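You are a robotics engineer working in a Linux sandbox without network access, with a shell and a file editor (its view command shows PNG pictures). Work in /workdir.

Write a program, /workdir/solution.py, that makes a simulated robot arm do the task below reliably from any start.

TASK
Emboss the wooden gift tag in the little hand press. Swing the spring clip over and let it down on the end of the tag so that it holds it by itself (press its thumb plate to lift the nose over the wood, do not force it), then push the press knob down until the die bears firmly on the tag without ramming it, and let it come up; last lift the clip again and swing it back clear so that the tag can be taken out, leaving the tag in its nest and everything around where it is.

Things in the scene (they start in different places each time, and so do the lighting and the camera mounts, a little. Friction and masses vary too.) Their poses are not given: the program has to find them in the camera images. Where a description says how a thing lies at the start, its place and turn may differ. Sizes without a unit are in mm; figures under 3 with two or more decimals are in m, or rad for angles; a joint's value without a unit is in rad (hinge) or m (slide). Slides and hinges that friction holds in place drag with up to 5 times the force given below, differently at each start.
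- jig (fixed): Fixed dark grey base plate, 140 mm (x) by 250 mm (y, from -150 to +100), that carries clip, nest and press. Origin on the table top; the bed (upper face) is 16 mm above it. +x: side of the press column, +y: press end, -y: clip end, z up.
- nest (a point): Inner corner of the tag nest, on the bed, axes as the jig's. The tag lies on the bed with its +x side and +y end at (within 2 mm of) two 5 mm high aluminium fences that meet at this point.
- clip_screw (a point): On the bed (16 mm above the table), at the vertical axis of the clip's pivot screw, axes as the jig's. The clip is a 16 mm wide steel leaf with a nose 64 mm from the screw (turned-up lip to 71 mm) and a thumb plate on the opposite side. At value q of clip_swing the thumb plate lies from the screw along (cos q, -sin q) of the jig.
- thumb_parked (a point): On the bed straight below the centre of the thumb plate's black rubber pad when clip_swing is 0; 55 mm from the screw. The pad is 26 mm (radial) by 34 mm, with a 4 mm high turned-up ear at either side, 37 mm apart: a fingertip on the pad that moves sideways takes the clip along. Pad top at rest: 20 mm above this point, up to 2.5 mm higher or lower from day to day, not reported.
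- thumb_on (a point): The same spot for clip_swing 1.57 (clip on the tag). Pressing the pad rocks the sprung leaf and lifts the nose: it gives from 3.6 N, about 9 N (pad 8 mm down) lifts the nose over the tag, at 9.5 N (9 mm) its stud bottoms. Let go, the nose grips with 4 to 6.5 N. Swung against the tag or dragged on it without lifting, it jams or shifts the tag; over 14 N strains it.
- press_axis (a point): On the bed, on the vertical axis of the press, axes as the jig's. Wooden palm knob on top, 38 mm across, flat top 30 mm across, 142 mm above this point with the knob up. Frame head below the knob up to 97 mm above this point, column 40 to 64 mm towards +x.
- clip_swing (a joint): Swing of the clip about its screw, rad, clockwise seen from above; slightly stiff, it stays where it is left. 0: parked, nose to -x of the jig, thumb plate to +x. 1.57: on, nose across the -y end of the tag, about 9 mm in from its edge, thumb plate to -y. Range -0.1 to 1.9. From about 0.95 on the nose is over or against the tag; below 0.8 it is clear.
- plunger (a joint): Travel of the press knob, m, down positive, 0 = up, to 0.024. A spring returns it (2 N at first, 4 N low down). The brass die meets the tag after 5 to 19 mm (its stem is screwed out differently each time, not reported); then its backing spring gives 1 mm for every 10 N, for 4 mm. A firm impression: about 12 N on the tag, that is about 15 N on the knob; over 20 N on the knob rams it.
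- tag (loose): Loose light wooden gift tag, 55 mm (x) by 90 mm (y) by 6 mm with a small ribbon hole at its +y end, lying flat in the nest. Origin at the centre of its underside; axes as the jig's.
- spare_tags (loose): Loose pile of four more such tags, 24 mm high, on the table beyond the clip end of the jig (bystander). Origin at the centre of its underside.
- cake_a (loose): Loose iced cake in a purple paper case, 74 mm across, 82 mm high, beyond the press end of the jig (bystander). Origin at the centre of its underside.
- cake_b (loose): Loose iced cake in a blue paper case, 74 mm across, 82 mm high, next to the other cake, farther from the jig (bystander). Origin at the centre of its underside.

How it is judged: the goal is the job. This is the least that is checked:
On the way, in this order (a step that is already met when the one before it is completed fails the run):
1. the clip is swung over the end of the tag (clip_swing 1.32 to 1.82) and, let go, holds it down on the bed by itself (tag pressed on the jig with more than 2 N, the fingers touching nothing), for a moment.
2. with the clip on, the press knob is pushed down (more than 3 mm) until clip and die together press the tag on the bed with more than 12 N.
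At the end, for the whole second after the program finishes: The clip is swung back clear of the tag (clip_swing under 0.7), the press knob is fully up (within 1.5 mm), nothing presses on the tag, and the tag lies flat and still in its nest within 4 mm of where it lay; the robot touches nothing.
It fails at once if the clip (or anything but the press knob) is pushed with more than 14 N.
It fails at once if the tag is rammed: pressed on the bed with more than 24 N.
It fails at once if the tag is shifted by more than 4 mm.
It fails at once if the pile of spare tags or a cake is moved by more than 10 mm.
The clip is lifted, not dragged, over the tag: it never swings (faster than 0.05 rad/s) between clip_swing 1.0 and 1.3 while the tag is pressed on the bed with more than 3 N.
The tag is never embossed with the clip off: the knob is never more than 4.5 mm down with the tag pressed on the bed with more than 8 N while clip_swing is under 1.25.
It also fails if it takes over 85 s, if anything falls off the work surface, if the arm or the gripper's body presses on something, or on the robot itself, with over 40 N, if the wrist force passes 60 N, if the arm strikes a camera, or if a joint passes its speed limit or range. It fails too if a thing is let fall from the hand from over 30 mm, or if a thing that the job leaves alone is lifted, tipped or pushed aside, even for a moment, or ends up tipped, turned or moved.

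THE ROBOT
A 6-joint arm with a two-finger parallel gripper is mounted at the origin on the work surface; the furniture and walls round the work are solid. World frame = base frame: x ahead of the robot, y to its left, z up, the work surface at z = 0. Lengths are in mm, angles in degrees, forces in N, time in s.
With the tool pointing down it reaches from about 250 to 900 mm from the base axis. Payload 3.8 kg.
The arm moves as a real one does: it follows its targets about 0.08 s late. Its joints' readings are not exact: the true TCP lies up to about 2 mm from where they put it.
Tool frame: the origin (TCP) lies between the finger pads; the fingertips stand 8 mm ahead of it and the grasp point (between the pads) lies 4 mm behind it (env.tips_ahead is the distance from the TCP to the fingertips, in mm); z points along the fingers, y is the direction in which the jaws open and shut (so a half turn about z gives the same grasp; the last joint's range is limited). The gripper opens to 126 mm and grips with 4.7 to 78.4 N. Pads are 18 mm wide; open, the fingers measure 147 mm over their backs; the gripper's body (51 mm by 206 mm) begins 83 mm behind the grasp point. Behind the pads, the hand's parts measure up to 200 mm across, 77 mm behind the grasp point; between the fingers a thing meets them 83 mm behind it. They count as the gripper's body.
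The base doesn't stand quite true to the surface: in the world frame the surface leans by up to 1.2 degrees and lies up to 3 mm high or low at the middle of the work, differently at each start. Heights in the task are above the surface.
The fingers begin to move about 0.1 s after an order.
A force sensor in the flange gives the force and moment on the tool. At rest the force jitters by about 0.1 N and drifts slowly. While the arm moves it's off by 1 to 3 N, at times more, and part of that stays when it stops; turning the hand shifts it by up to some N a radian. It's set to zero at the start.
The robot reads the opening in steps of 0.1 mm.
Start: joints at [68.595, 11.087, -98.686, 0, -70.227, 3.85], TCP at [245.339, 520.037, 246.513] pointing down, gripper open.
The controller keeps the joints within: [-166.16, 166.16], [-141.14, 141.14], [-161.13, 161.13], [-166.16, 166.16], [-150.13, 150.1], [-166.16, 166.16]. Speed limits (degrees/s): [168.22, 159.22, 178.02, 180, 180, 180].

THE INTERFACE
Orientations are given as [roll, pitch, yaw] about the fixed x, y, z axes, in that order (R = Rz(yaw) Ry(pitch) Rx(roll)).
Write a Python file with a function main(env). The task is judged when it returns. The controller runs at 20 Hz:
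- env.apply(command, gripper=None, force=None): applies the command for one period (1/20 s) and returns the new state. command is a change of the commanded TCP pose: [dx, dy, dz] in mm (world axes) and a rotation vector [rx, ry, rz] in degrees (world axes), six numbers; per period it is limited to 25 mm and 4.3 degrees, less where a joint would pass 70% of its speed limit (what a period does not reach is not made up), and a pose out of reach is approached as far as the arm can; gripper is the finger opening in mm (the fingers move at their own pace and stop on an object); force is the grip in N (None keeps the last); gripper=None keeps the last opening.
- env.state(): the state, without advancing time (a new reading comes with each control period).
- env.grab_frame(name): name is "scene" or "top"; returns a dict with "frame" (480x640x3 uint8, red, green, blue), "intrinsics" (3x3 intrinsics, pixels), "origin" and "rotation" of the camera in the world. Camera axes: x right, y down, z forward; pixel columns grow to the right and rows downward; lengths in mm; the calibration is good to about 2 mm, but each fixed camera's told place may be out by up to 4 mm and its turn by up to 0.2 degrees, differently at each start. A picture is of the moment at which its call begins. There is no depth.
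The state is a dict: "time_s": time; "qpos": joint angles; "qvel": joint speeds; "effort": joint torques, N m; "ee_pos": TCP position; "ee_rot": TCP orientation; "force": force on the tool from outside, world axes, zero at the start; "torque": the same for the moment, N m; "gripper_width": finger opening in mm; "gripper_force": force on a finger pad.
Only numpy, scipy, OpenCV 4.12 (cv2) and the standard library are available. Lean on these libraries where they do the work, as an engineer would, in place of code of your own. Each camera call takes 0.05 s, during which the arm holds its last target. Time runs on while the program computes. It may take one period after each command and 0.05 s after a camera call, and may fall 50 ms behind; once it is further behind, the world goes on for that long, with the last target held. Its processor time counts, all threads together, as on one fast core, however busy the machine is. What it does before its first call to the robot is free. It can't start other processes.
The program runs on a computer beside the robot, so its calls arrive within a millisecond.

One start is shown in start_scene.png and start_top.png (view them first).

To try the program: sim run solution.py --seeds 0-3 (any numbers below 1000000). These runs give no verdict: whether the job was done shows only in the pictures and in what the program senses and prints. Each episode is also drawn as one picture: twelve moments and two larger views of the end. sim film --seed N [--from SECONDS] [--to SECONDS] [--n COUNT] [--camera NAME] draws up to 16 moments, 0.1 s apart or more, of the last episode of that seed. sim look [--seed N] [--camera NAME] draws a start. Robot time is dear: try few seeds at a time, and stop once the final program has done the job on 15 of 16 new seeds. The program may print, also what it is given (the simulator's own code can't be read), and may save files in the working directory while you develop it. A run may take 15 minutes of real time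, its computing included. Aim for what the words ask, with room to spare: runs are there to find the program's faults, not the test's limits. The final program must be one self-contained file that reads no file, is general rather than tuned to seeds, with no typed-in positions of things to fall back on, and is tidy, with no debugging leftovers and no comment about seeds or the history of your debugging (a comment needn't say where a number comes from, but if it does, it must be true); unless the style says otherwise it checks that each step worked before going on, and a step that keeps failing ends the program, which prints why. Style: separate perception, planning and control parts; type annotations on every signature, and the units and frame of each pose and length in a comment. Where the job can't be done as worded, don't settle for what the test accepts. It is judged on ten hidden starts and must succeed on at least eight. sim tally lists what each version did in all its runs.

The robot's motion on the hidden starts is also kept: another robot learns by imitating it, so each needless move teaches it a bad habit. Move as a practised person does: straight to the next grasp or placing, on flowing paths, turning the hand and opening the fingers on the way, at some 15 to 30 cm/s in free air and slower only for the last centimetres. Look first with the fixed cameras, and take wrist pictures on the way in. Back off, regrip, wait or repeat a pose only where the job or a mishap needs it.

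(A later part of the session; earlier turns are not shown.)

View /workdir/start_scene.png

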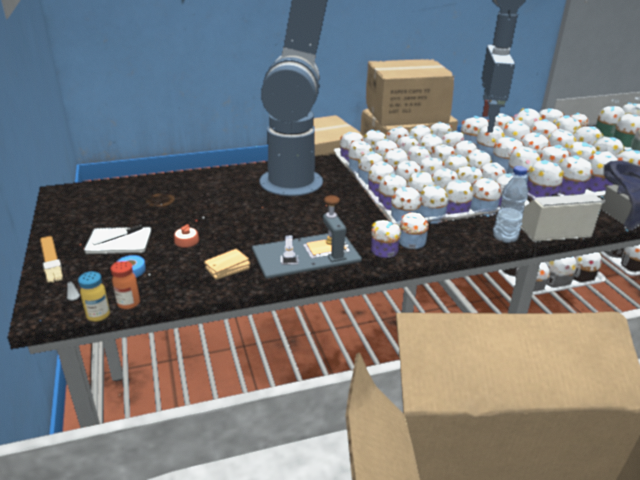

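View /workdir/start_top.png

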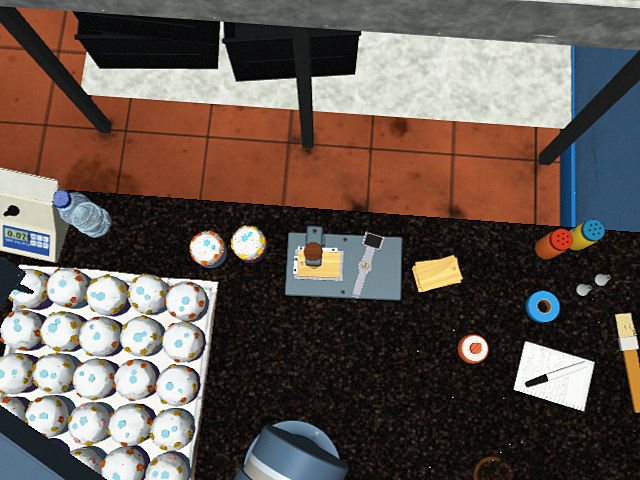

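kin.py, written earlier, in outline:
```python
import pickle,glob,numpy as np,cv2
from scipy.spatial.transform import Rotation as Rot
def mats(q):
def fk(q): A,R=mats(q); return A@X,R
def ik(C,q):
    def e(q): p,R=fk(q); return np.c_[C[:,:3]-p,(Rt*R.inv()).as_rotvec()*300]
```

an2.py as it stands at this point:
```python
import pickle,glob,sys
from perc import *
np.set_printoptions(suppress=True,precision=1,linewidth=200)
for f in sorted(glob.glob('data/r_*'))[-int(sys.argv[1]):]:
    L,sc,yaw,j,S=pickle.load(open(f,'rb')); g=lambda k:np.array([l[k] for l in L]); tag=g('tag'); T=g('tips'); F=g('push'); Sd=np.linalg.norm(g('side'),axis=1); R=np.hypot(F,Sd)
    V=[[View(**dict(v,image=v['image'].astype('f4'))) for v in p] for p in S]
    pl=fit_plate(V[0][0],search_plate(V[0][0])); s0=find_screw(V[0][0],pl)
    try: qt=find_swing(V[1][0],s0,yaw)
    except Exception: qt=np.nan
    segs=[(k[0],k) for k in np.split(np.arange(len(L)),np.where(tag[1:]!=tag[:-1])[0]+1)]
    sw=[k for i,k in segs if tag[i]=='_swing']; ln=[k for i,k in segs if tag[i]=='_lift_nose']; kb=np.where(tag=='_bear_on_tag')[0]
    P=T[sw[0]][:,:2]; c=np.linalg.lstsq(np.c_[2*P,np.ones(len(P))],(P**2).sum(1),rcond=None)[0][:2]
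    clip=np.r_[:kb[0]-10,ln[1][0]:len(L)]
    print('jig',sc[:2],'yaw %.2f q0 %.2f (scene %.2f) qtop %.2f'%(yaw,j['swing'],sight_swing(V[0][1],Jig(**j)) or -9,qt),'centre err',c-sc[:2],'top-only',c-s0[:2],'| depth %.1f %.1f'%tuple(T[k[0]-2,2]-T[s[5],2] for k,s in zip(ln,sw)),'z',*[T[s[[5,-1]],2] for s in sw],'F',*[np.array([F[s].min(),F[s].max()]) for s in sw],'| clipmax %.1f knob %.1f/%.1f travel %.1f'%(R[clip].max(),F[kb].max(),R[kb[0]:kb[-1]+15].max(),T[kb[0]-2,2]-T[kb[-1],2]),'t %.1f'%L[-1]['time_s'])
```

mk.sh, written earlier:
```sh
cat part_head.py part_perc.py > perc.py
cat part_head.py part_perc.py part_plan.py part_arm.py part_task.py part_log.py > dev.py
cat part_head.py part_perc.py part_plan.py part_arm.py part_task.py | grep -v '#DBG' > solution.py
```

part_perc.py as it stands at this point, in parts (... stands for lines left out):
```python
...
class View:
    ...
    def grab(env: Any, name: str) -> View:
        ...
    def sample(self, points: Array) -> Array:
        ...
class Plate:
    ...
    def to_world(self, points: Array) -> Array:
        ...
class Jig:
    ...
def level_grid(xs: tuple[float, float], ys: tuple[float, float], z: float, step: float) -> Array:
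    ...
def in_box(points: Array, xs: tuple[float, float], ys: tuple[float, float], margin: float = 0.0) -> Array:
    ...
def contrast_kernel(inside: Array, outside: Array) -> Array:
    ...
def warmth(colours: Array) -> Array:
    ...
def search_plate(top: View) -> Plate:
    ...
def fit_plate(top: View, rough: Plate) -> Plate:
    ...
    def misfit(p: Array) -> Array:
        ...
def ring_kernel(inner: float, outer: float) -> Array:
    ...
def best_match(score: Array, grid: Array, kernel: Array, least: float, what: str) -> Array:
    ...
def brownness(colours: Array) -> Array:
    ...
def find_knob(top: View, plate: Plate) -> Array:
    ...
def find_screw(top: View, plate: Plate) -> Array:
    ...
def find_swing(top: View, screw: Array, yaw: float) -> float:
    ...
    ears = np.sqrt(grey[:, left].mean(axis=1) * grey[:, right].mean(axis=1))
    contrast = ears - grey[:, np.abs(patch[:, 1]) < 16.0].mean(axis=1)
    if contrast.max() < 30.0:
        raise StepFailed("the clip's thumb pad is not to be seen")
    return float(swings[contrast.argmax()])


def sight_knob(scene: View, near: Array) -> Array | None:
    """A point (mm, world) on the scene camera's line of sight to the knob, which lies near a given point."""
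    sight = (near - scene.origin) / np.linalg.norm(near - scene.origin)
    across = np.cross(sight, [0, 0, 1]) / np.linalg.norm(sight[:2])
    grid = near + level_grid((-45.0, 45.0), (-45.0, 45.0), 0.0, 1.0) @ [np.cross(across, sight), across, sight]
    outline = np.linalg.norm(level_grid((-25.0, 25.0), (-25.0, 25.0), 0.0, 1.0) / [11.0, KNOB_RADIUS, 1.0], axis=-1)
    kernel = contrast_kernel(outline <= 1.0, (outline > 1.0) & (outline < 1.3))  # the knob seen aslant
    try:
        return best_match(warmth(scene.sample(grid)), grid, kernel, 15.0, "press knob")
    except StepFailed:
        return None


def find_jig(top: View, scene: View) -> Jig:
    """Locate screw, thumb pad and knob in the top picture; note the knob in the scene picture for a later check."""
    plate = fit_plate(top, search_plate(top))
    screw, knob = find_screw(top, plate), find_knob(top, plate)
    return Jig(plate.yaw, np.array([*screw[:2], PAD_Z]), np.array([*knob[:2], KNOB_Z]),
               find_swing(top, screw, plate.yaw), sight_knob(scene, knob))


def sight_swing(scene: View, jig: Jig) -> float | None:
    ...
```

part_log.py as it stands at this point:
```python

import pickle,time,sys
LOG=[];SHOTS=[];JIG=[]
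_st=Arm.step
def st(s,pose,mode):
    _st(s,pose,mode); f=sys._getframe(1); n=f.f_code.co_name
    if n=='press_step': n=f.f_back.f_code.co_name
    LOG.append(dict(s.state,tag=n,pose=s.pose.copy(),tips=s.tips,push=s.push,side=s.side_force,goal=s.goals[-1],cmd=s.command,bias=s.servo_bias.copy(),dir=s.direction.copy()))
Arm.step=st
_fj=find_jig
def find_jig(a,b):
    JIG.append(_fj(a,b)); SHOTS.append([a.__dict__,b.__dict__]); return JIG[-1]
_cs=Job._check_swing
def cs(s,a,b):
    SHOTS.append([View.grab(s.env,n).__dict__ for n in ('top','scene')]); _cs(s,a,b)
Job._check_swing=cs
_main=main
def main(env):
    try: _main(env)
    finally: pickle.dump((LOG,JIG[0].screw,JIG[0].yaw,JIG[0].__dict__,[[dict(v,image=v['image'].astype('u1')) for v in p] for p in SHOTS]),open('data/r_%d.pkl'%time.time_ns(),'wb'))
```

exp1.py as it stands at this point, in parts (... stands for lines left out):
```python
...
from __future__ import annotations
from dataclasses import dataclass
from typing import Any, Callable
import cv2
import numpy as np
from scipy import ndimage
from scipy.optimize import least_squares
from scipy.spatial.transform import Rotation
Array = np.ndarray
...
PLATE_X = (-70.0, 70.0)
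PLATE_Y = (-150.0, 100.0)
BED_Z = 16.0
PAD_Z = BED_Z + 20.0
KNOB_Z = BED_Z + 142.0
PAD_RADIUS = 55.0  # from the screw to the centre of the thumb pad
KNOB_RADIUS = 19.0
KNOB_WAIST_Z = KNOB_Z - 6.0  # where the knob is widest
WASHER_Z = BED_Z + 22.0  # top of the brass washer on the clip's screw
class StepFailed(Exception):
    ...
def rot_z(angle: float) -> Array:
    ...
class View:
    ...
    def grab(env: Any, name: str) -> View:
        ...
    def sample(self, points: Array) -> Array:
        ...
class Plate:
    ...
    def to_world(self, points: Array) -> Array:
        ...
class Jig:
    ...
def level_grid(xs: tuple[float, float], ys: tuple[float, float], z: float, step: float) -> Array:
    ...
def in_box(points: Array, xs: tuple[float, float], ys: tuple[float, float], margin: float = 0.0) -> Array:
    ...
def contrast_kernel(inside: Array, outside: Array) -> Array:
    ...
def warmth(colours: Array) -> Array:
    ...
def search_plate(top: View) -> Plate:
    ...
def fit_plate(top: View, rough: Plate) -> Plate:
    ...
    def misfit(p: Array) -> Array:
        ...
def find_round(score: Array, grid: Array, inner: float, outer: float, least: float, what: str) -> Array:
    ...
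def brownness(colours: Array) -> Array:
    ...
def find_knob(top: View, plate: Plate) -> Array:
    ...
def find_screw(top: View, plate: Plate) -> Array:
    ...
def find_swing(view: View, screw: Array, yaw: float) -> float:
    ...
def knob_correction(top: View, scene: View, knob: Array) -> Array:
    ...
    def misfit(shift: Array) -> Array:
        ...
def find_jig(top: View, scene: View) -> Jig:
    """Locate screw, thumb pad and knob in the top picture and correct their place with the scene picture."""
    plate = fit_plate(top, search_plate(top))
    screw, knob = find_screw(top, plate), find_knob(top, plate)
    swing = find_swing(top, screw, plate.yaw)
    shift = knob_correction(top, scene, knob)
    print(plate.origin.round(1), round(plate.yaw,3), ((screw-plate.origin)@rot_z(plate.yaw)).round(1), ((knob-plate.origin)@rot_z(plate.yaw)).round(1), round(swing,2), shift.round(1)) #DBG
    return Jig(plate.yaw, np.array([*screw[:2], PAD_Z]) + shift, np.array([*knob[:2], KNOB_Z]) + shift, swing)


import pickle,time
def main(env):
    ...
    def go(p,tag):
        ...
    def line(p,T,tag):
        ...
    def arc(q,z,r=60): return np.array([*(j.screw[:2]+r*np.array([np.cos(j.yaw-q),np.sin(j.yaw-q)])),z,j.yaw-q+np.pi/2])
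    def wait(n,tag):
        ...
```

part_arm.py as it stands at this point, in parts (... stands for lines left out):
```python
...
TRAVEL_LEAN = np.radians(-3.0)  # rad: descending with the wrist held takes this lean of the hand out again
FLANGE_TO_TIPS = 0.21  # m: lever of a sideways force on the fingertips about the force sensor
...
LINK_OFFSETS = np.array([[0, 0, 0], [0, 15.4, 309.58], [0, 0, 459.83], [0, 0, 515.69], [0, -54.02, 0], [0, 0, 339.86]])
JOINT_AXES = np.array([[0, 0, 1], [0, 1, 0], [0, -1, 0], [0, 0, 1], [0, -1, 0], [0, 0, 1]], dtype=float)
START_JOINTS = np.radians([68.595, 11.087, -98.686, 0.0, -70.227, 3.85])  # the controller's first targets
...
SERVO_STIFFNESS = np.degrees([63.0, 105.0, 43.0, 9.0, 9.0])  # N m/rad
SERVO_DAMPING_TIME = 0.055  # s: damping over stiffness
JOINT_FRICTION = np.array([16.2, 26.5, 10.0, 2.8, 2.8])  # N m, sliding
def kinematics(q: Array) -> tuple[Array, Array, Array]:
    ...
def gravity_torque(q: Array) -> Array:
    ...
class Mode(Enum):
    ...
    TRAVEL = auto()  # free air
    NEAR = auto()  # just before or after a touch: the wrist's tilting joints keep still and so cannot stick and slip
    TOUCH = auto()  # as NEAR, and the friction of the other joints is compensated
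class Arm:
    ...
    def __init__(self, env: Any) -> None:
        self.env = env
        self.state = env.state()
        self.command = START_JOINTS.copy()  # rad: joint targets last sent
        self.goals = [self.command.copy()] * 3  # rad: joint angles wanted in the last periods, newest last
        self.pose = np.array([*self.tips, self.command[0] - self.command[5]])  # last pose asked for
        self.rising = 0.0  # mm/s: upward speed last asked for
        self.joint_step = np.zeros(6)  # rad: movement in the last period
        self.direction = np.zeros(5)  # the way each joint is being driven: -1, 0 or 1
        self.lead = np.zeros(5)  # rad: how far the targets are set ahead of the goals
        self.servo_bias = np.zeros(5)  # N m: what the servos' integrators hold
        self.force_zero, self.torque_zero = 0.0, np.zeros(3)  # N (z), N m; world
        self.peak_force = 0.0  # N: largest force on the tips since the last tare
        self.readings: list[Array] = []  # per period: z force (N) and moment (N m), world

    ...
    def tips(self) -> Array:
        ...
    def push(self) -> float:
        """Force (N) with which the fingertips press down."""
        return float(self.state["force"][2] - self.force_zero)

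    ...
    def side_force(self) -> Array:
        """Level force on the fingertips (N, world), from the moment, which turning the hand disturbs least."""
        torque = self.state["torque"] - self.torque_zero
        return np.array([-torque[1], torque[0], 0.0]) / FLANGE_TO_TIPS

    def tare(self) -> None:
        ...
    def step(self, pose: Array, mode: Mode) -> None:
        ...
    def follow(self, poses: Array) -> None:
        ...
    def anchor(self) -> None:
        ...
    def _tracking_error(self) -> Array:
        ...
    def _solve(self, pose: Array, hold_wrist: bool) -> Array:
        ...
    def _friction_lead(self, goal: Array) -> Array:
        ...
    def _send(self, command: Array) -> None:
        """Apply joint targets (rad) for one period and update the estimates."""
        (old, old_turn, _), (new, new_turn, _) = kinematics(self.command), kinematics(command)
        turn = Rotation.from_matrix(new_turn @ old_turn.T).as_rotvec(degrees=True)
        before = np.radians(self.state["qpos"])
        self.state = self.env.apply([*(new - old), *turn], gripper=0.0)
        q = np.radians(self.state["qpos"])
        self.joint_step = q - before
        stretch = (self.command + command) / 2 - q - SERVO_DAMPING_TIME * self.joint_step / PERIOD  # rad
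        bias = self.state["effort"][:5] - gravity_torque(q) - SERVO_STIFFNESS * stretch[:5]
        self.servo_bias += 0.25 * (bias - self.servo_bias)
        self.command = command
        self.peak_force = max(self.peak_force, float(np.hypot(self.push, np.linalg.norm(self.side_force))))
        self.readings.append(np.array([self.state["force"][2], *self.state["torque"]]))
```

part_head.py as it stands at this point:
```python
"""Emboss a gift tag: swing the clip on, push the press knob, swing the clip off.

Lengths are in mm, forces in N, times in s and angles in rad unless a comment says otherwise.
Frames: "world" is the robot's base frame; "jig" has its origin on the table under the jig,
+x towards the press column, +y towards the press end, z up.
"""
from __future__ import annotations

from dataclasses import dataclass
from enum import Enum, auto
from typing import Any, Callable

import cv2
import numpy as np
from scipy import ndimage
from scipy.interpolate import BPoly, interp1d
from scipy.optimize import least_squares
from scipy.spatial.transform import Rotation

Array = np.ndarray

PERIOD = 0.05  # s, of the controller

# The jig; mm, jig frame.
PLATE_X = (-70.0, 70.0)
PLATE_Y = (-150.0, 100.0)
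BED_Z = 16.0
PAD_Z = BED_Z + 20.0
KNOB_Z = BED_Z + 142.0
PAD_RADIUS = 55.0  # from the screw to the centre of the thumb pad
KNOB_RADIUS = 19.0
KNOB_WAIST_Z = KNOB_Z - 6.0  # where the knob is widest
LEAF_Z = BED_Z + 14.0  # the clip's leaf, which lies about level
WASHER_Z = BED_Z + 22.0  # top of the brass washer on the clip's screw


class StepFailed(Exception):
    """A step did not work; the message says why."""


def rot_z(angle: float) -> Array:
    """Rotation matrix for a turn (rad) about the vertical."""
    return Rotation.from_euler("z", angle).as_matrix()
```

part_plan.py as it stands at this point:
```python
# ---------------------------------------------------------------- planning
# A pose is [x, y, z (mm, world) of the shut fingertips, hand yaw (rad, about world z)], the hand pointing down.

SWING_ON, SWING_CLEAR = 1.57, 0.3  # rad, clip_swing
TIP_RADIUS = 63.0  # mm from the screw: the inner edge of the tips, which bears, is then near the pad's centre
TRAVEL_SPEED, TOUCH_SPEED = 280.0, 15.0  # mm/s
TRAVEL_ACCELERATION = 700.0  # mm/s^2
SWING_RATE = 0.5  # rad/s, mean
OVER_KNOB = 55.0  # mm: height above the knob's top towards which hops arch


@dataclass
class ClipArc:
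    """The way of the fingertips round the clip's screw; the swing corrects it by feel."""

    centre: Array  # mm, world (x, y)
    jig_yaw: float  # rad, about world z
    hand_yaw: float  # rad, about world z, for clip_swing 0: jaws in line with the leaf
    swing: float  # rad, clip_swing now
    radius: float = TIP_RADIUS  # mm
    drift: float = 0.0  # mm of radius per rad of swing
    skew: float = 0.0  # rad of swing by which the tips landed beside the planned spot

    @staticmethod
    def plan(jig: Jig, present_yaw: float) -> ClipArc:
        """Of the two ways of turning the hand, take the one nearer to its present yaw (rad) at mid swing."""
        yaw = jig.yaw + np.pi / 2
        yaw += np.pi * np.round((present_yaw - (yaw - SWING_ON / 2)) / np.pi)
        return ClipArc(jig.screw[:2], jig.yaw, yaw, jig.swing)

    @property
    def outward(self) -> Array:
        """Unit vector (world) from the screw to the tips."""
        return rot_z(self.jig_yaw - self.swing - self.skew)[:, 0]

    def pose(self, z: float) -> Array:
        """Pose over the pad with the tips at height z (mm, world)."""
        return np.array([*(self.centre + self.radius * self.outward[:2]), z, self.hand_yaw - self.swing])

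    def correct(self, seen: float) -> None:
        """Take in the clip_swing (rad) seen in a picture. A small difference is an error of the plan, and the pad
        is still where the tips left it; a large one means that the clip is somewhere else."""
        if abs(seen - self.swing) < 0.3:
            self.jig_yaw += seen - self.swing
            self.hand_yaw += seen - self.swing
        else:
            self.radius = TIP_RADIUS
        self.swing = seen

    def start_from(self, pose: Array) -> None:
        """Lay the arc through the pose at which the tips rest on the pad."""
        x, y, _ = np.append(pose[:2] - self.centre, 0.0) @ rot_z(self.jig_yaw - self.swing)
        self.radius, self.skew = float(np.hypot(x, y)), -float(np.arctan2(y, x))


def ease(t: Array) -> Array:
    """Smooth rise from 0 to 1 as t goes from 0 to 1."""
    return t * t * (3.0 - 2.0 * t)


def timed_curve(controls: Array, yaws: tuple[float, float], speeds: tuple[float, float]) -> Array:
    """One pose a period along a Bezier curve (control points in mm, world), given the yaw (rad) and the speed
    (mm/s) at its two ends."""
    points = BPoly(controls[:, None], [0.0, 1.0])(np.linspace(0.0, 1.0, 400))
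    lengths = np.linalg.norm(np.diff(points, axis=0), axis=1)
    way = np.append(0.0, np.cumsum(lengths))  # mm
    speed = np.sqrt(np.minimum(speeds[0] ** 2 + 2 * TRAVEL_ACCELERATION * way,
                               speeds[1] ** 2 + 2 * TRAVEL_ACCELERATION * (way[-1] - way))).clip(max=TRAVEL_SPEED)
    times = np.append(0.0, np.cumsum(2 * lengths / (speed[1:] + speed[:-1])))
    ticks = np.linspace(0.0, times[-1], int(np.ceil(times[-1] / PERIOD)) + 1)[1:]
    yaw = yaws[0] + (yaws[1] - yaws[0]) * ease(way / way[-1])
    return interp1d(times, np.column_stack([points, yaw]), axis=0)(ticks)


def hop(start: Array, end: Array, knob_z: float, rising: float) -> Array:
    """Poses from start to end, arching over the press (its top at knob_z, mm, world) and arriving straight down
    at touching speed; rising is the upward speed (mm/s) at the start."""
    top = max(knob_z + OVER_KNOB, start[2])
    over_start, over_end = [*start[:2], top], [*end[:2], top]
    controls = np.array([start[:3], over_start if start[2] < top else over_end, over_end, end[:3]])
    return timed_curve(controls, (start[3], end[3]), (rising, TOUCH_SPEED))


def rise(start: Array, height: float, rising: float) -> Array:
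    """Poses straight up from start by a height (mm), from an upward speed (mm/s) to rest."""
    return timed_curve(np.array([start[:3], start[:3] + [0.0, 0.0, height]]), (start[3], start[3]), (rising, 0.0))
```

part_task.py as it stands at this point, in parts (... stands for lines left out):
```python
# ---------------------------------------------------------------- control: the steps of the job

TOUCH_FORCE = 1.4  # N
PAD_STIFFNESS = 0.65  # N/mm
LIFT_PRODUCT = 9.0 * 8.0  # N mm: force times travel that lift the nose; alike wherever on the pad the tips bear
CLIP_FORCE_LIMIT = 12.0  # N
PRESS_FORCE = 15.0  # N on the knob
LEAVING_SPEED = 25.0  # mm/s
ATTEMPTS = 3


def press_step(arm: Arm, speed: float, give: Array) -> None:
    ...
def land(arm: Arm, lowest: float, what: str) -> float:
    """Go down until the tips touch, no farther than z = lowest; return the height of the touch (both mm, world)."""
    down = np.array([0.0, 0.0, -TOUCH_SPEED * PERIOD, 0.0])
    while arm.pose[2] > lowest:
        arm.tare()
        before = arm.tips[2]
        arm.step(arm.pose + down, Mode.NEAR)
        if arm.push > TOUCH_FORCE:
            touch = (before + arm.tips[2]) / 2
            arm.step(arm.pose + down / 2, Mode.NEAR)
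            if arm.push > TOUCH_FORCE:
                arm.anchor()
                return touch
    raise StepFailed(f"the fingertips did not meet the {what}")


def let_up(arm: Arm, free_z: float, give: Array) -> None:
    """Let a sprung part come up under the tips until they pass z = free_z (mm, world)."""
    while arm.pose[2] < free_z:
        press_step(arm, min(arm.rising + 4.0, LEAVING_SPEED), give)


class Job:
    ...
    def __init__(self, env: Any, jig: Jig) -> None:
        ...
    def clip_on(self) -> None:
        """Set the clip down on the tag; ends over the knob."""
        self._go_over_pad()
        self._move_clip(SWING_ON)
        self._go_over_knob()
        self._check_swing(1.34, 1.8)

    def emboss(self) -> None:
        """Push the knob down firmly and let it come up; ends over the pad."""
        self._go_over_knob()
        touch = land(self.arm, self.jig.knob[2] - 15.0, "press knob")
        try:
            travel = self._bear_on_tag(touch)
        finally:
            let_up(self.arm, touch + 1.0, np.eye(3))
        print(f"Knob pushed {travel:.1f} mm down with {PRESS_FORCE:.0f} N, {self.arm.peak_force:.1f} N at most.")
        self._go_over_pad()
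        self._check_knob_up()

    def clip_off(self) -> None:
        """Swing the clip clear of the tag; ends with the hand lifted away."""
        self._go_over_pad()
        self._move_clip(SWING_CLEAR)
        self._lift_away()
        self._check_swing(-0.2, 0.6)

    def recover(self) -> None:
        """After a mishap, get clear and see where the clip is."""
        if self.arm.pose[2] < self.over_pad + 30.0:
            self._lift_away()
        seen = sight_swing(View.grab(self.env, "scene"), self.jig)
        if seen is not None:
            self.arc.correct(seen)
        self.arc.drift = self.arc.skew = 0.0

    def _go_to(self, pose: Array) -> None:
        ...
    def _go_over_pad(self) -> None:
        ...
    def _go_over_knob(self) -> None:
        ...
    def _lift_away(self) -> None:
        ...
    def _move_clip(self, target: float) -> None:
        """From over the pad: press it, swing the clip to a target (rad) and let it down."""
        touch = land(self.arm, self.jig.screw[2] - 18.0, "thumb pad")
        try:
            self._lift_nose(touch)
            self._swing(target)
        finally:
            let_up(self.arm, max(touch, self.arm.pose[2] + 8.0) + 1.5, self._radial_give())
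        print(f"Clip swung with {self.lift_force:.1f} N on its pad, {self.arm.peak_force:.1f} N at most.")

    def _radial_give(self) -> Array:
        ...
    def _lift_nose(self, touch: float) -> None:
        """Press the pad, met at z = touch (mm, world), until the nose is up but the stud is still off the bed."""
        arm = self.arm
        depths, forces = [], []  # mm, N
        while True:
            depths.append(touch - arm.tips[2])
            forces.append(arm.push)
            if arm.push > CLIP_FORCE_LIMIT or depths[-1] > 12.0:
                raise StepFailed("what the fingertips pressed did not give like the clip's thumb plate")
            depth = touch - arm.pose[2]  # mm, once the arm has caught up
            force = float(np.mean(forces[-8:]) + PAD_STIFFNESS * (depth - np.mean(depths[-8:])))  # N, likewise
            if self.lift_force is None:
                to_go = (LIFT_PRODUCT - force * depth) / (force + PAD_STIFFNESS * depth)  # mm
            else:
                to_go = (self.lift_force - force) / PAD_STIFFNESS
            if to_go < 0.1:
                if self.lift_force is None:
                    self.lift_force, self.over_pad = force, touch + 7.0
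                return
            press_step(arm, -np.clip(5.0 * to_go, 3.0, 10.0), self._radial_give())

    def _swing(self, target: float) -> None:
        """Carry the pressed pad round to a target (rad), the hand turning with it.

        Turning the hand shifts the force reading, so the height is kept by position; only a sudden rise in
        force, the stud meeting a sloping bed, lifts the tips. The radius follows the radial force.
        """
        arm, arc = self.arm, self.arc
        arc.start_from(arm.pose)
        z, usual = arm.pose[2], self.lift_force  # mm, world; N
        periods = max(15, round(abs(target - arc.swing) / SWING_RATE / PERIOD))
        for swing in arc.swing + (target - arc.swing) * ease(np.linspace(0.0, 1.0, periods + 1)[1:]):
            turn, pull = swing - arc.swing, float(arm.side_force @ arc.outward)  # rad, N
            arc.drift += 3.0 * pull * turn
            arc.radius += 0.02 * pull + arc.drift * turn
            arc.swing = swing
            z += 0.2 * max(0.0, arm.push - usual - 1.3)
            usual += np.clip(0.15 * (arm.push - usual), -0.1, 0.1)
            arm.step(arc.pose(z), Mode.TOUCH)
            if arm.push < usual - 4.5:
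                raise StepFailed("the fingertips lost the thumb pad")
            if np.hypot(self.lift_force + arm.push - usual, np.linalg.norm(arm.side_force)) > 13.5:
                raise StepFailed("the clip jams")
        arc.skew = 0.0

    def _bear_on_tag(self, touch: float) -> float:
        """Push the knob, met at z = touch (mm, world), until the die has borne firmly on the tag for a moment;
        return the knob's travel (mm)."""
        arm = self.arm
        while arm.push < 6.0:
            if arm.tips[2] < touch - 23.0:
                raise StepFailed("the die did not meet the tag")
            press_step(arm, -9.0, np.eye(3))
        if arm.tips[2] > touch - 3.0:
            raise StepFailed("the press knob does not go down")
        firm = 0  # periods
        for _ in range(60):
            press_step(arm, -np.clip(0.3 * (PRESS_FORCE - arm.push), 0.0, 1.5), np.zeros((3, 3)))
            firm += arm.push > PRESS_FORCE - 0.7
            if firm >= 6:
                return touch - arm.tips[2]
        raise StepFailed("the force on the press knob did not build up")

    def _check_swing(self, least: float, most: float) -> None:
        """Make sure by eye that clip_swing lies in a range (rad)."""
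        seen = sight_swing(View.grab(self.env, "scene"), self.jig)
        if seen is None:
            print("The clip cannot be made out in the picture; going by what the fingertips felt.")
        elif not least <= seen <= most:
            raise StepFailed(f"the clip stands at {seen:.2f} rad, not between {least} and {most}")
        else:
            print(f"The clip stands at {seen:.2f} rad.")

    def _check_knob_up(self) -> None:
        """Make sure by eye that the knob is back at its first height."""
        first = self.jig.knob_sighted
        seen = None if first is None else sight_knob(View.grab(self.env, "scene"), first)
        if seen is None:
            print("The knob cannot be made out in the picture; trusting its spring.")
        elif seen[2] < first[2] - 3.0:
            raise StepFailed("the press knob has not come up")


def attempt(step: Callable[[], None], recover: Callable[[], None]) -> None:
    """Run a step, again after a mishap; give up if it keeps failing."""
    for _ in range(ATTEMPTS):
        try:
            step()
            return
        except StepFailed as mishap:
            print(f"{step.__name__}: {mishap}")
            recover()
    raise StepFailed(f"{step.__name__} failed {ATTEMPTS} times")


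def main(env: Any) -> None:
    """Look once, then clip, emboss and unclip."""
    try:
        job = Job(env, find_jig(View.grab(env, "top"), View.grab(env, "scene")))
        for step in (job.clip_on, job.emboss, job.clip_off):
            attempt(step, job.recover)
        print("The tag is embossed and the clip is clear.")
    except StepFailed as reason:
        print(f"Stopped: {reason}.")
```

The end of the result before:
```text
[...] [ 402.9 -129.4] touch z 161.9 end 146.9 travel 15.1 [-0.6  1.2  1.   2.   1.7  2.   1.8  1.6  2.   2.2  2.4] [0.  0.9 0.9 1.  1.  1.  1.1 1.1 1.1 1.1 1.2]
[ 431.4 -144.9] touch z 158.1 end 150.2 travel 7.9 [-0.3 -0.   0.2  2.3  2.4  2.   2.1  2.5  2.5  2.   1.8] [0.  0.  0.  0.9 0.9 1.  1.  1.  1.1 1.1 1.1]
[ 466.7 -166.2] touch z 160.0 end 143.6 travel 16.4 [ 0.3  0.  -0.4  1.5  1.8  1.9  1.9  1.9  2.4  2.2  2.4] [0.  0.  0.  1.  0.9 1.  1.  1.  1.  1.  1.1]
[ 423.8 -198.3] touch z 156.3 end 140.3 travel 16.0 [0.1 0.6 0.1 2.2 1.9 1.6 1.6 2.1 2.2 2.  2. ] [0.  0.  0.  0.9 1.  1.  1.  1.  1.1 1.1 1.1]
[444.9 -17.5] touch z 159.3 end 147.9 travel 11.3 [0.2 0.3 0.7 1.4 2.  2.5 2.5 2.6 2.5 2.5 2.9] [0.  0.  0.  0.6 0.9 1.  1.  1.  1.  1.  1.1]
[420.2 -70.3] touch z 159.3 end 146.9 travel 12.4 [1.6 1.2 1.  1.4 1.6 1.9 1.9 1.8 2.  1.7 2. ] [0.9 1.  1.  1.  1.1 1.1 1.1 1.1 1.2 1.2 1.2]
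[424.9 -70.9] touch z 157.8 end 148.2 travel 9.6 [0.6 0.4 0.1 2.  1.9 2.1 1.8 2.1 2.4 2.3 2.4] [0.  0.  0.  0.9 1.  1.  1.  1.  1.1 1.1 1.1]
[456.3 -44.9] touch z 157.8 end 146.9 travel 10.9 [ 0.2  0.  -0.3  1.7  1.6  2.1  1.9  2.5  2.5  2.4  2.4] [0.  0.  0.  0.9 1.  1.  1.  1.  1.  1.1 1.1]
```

```bash
cd /workdir; cat > gf.py <<'E'
from kin import *
P=[]
for f in sorted(glob.glob('data/r_*'))[-9:-1]:
    L=pickle.load(open(f,'rb'))[0][:375]; g=lambda n:np.array([l[n] for l in L]); P.append(('push(b) 2*pad(r)',[g('push'),2*g('gripper_force')],(-2,17)))
plot(P,g('time_s'),'pics/r.png')
E
python3 gf.py
```

View /workdir/pics/r.png

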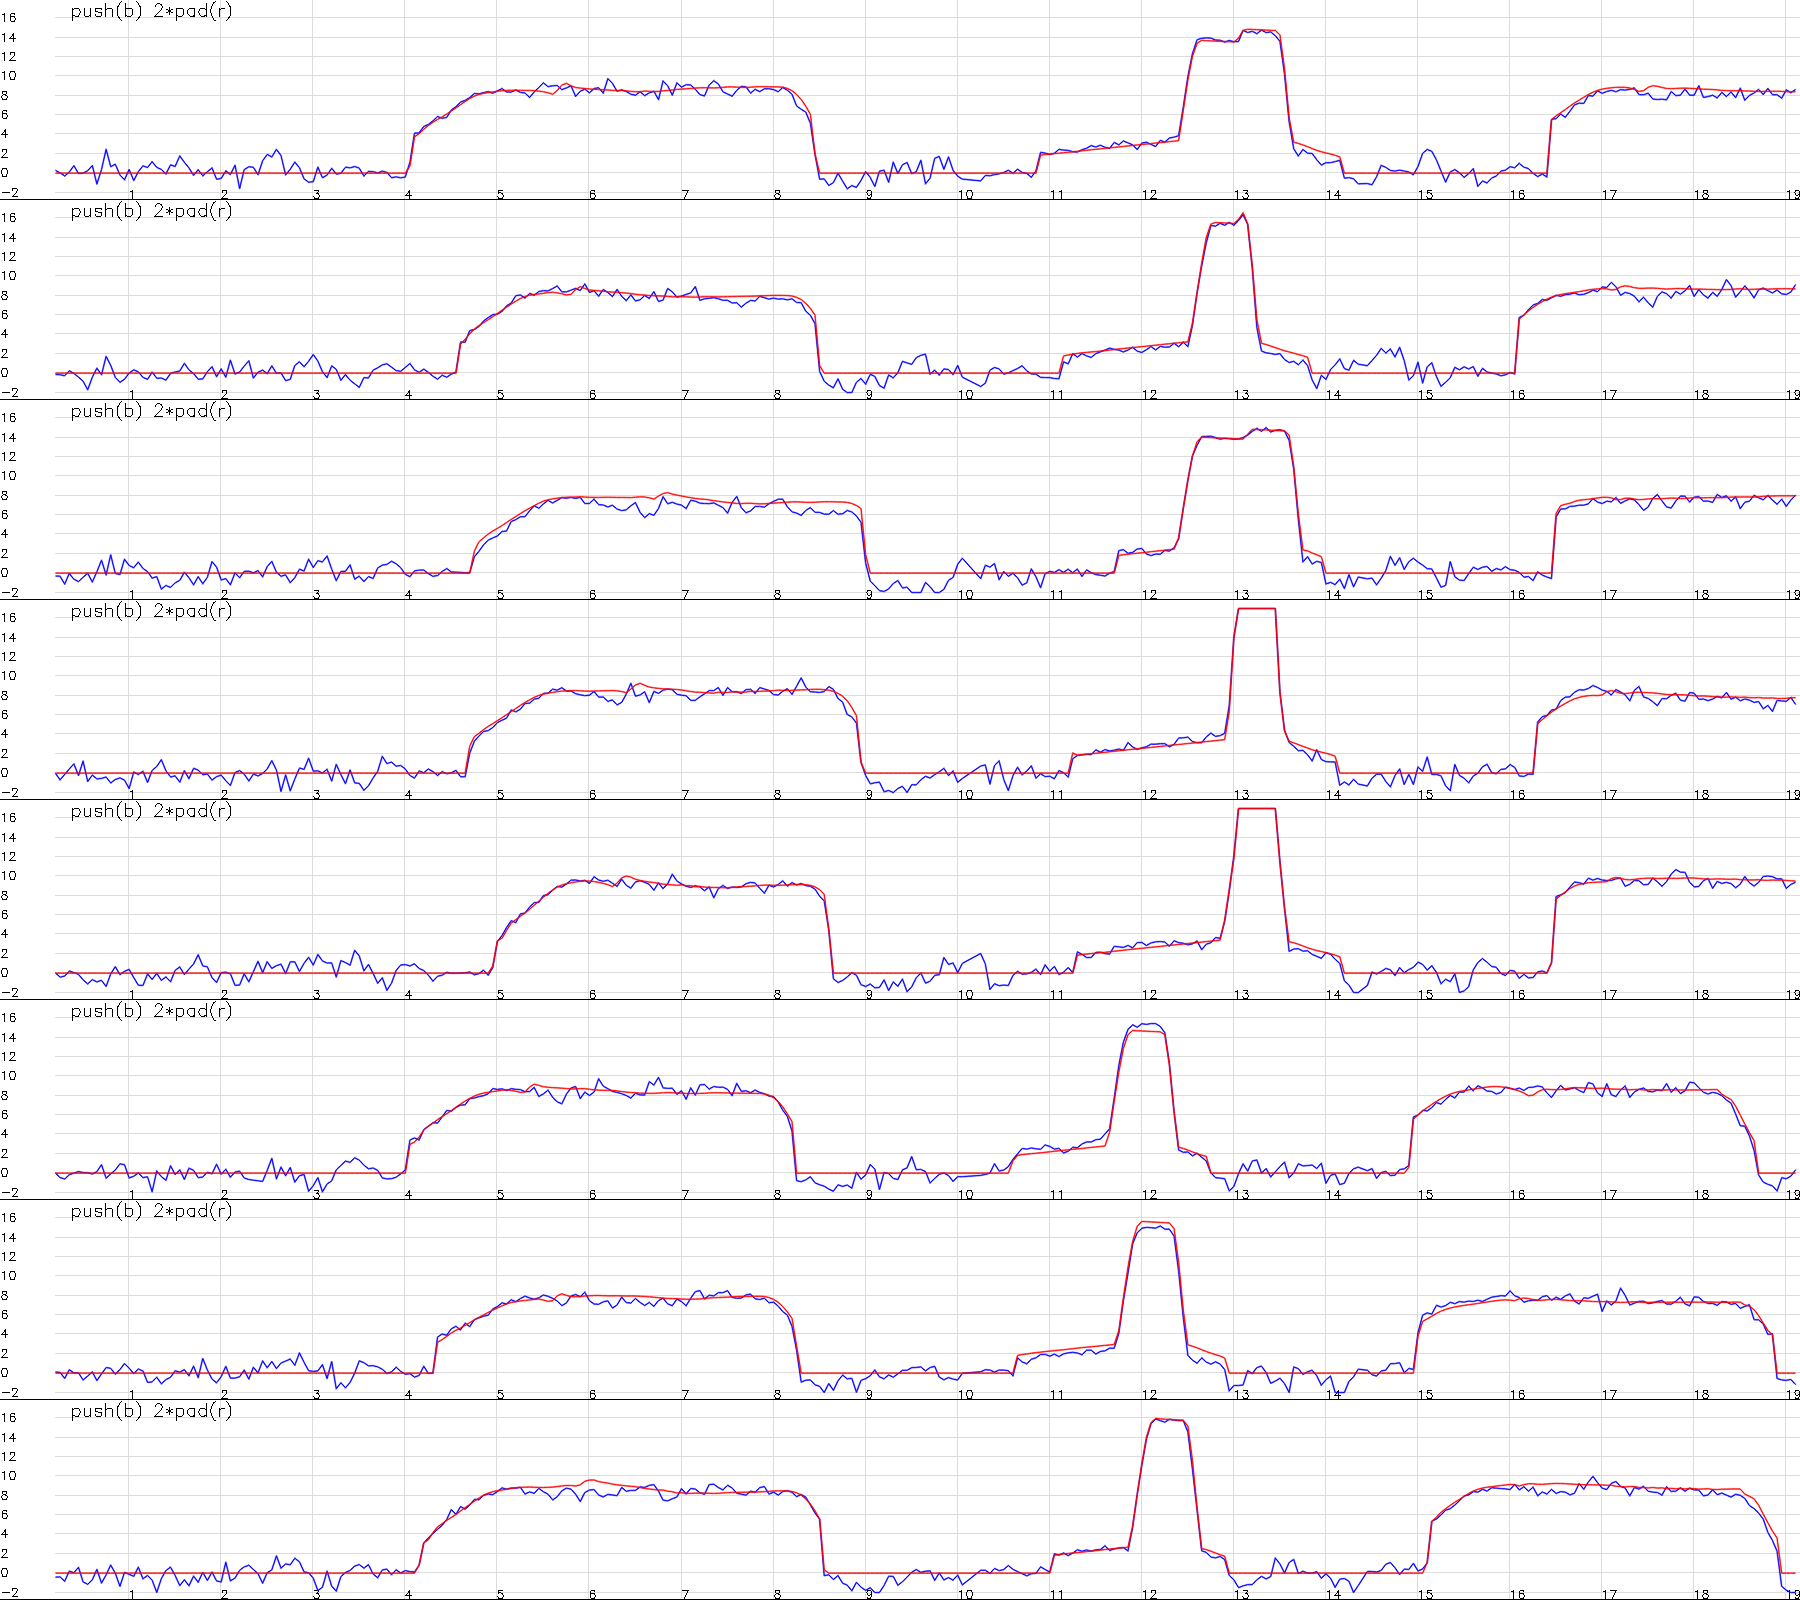

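```bash
cd /workdir; python3 - <<'E'
import re
s=open('part_perc.py').read()
a=s.index("def sight_knob"); b=s.index("def find_jig"); s=s[:a]+s[b:]
s=s.replace('''def find_jig(top: View, scene: View) -> Jig:
    """Locate screw, thumb pad and knob in the top picture; note the knob in the scene picture for a later check."""''','''def find_jig(top: View) -> Jig:
    """Locate screw, knob and thumb pad in the top picture."""''').replace("plate.yaw), sight_knob(scene, knob))","plate.yaw))")
s=re.sub(r"    knob_sighted.*\n","",s)
open('part_perc.py','w').write(s)

s=open('part_arm.py').read()
s=s.replace('''        self.force_zero, self.torque_zero = 0.0, np.zeros(3)  # N (z), N m; world
''','''        self.moment_zero = np.zeros(3)  # N m, world
''').replace("self.readings: list[Array] = []  # per period: z force (N) and moment (N m), world","self.moments: deque[Array] = deque(maxlen=7)  # N m, world: the latest readings")
s=s.replace('''        """Force (N) with which the fingertips press down."""
        return float(self.state["force"][2] - self.force_zero)''','''        """Force (N) with which the tips press, from the two finger pads: unlike the wrist's, it does not drift."""
        return 2.0 * float(self.state["gripper_force"])''')
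s=s.replace("from the moment, which turning the hand disturbs least","from the wrist's moment, which drifts less than its force")
s=s.replace("self.torque_zero\n        return","self.moment_zero\n        return")
a=s.index("    def tare"); b=s.index("    def step")
s=s[:a]+'''    @property
    def total_force(self) -> float:
        """Size of the whole force (N) on the fingertips."""
        return float(np.hypot(self.push, np.linalg.norm(self.side_force)))

    def tare(self) -> None:
        """Take the moment read in the last periods, mostly spent touching nothing, as zero."""
        self.moment_zero = np.median(self.moments, axis=0)
        self.peak_force = 0.0

'''+s[b:]
s=s.replace("float(np.hypot(self.push, np.linalg.norm(self.side_force))))\n        self.readings.append(np.array([self.state[\"force\"][2], *self.state[\"torque\"]]))","self.total_force)\n        self.moments.append(np.array(self.state[\"torque\"]))")
open('part_arm.py','w').write(s)
s=open('part_head.py').read().replace("from dataclasses","from collections import deque\nfrom dataclasses"); open('part_head.py','w').write(s)
s=open('part_plan.py').read().replace("SWING_ON, SWING_CLEAR = 1.57, 0.3","SWING_ON, SWING_CLEAR = 1.54, 0.3"); open('part_plan.py','w').write(s)

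s=open('part_task.py').read()
def cut(a,b,new):
    global s
    i=s.index(a); j=s.index(b,i); s=s[:i]+new+s[j:]
s=s.replace("TOUCH_FORCE = 1.4","TOUCH_FORCE = 0.5").replace("CLIP_FORCE_LIMIT = 12.0","CLIP_FORCE_LIMIT = 13.5")
cut("    down = np.array","class Job",'''    while arm.pose[2] > lowest:
        before = arm.tips[2]
        arm.step(arm.pose - [0.0, 0.0, TOUCH_SPEED * PERIOD, 0.0], Mode.NEAR)
        if arm.push > TOUCH_FORCE:
            arm.tare()
            arm.anchor()
            return (before + arm.tips[2]) / 2
    raise StepFailed(f"the fingertips did not meet the {what}")


def let_up(arm: Arm, give: Array) -> float:
    """Let a sprung part come up under the tips, yielding as in press_step; return the height (mm, world) at which
    they come free."""
    highest = arm.pose[2] + 30.0  # mm, world
    while arm.push > TOUCH_FORCE and arm.pose[2] < highest:
        press_step(arm, min(arm.rising + 4.0, LEAVING_SPEED), give)
    return float(arm.tips[2])


''')
cut("    def emboss","    def clip_off",'''    def emboss(self) -> None:
        """Push the knob down firmly and let it come up."""
        self._go_over_knob()
        touch = land(self.arm, self.jig.knob[2] - 15.0, "press knob")
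        try:
            travel = self._bear_on_tag(touch)
        finally:
            free = let_up(self.arm, np.eye(3))
        if free < touch - 1.5:
            raise StepFailed("the press knob has not come up")
        print(f"Knob pushed {travel:.1f} mm down, with {self.arm.peak_force:.1f} N at most in all.")

''')
s=s.replace("let_up(self.arm, max(touch, self.arm.pose[2] + 8.0) + 1.5, self._radial_give())","let_up(self.arm, self._radial_give())").replace("N at most.\")","N at most in all.\")")
cut("        depths, forces = [], []","            if self.lift_force is None:\n                to_go",'''        while True:
            if arm.total_force > CLIP_FORCE_LIMIT or arm.tips[2] < touch - 12.0:
                raise StepFailed("what the fingertips pressed did not give like the clip's thumb plate")
            depth = touch - arm.pose[2]  # mm, once the arm has caught up
            force = arm.push + PAD_STIFFNESS * (arm.tips[2] - arm.pose[2])  # N, likewise
''')
cut("        Turning the hand shifts","        periods =",'''        The height follows the force on the pad, as the bed may slope, and the radius follows the radial force,
        as the screw's place is known only to some millimetres.
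        """
        arm, arc = self.arm, self.arc
        arc.start_from(arm.pose)
''')
cut("            z += 0.2","        arc.skew = 0.0",'''            arm.step(arc.pose(arm.pose[2] + 0.08 * (arm.push - self.lift_force)), Mode.TOUCH)
            if arm.push < self.lift_force / 2:
                raise StepFailed("the fingertips lost the thumb pad")
            if arm.total_force > CLIP_FORCE_LIMIT:
                raise StepFailed("the clip jams")
''')
cut('''        return the knob's travel (mm)."""''',"    def _check_swing",'''        return the knob's travel (mm).

        Past the first millimetres, where the die cannot yet touch, the speed goes with the force still missing,
        so that even a die with no give left is not rammed.
        """
        arm = self.arm
        firm = 0  # periods
        for _ in range(200):
            travel = touch - arm.tips[2]  # mm
            loaded = arm.push > 5.0
            if loaded and travel < 3.0:
                raise StepFailed("the press knob does not go down")
            if travel > 23.0:
                raise StepFailed("the die did not meet the tag")
            firm += arm.push > PRESS_FORCE - 0.8
            if firm >= 6:
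                return travel
            speed = 12.0 if arm.pose[2] > touch - 3.3 else 0.35 * max(0.0, PRESS_FORCE + 0.4 - arm.push)  # mm/s
            press_step(arm, -speed, np.zeros((3, 3)) if loaded else np.eye(3))
        raise StepFailed("the force on the press knob did not build up")

''')
cut("    def _check_knob_up","def attempt","\n")
s=s.replace('find_jig(View.grab(env, "top"), View.grab(env, "scene"))','find_jig(View.grab(env, "top"))')
open('part_task.py','w').write(s)
s=open('part_log.py').read().replace("def find_jig(a,b):\n    JIG.append(_fj(a,b)); SHOTS.append([a.__dict__,b.__dict__])","def find_jig(a):\n    JIG.append(_fj(a)); SHOTS.append([a.__dict__,View.grab(ENV[0],'scene').__dict__])").replace("JIG=[]","JIG=[];ENV=[]").replace("    try: _main","    ENV.append(env)\n    try: _main")
open('part_log.py','w').write(s)
E
sh mk.sh; for s in 10 11 2 4; do sim run dev.py --seeds $s | grep -v -e drawn -e '1 run' -e printed; done; python3 an2.py 4
cat > gf.py <<'E'
from kin import *
P=[]
for f in sorted(glob.glob('data/r_*'))[-4:]:
    L=pickle.load(open(f,'rb'))[0]; L=(L+[L[-1]]*200)[60:480]; g=lambda n:np.array([l[n] for l in L]); z=g('tips')[:,2]; P+=[('push(b) side(r)',[g('push'),np.linalg.norm(g('side'),axis=1)],(-1,19)),('z',[z],(z.min()-.5,z.min()+5))]
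plot(P,3+np.arange(420)*.05,'pics/r.png')
E
python3 gf.py
```

View /workdir/pics/r.png

```text
seed 10: ran (23.31 s, 0.06 s of it while the program computed)
  peaks (forces smoothed over 0.04 s; joint_speed as a share of its limit): {'wrist_N': 22.78, 'joint_speed': 0.24}
    Clip swung with 8.7 N on its pad, 10.7 N at most in all.
    The clip stands at 1.60 rad.
    Knob pushed 16.4 mm down, with 23.0 N at most in all.
    Clip swung with 8.7 N on its pad, 9.0 N at most in all.
    The clip stands at 0.26 rad.
    The tag is embossed and the clip is clear.
seed 11: ran (23.06 s, 0.06 s of it while the program computed)
  peaks (forces smoothed over 0.04 s; joint_speed as a share of its limit): {'wrist_N': 17.12, 'joint_speed': 0.24}
    Clip swung with 9.4 N on its pad, 10.4 N at most in all.
    The clip stands at 1.58 rad.
    Knob pushed 15.9 mm down, with 17.3 N at most in all.
    Clip swung with 9.4 N on its pad, 10.2 N at most in all.
    The clip stands at 0.28 rad.
    The tag is embossed and the clip is clear.
seed 2: ran (21.96 s, 0.06 s of it while the program computed)
  peaks (forces smoothed over 0.04 s; joint_speed as a share of its limit): {'wrist_N': 15.61, 'joint_speed': 0.27}
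    Clip swung with 8.2 N on its pad, 9.9 N at most in all.
    The clip stands at 1.48 rad.
    Knob pushed 8.3 mm down, with 15.7 N at most in all.
    Clip swung with 8.2 N on its pad, 9.0 N at most in all.
    The clip stands at 0.24 rad.
    The tag is embossed and the clip is clear.
seed 4: ran (21.35 s, 0.05 s of it while the program computed)
  peaks (forces smoothed over 0.04 s; joint_speed as a share of its limit): {'wrist_N': 15.55, 'joint_speed': 0.23}
    Clip swung with 9.2 N on its pad, 11.6 N at most in all.
    The clip stands at 1.68 rad.
    Knob pushed 11.6 mm down, with 15.6 N at most in all.
    Clip swung with 9.2 N on its pad, 10.4 N at most in all.
    The clip stands at 0.28 rad.
    The tag is embossed and the clip is clear.
jig [ 466.7 -166.2] yaw -0.10 q0 0.13 (scene 0.14) qtop 1.59 centre err [ 1.1 -2.7] top-only [ 1.1 -2.7] | depth 8.4 6.4 z [28.5 28.3] [28.7 28.1] F [8.3 9.4] [8.4 8.8] | clipmax 10.7 knob 20.8/23.0 travel 16.8 t 21.9
jig [ 423.8 -198.3] yaw -0.14 q0 0.31 (scene 0.30) qtop 1.62 centre err [ 8.4 -3.7] top-only [ 8.4 -3.7] | depth 8.0 3.4 z [25.9 25. ] [24.8 25.1] F [8.7 9.7] [9.2 9.7] | clipmax 10.4 knob 16.6/17.3 travel 16.2 t 21.6
jig [ 431.5 -145.4] yaw -0.04 q0 0.05 (scene 0.06) qtop 1.56 centre err [-0.8 -2.1] top-only [-0.8 -2.1] | depth 9.1 4.9 z [24. 23.] [22.5 23.1] F [7.6 8.6] [8.  8.7] | clipmax 9.9 knob 15.0/15.7 travel 8.7 t 20.5
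jig [ 461.8 -103.7] yaw -0.12 q0 0.13 (scene 0.12) qtop 1.64 centre err [ 4.3 -4.3] top-only [ 4.3 -4.3] | depth 8.0 6.3 z [32.7 32.8] [33.4 32.1] F [ 8.9 10. ] [8.2 9.3] | clipmax 11.6 knob 15.0/15.6 travel 12.0 t 19.9
```

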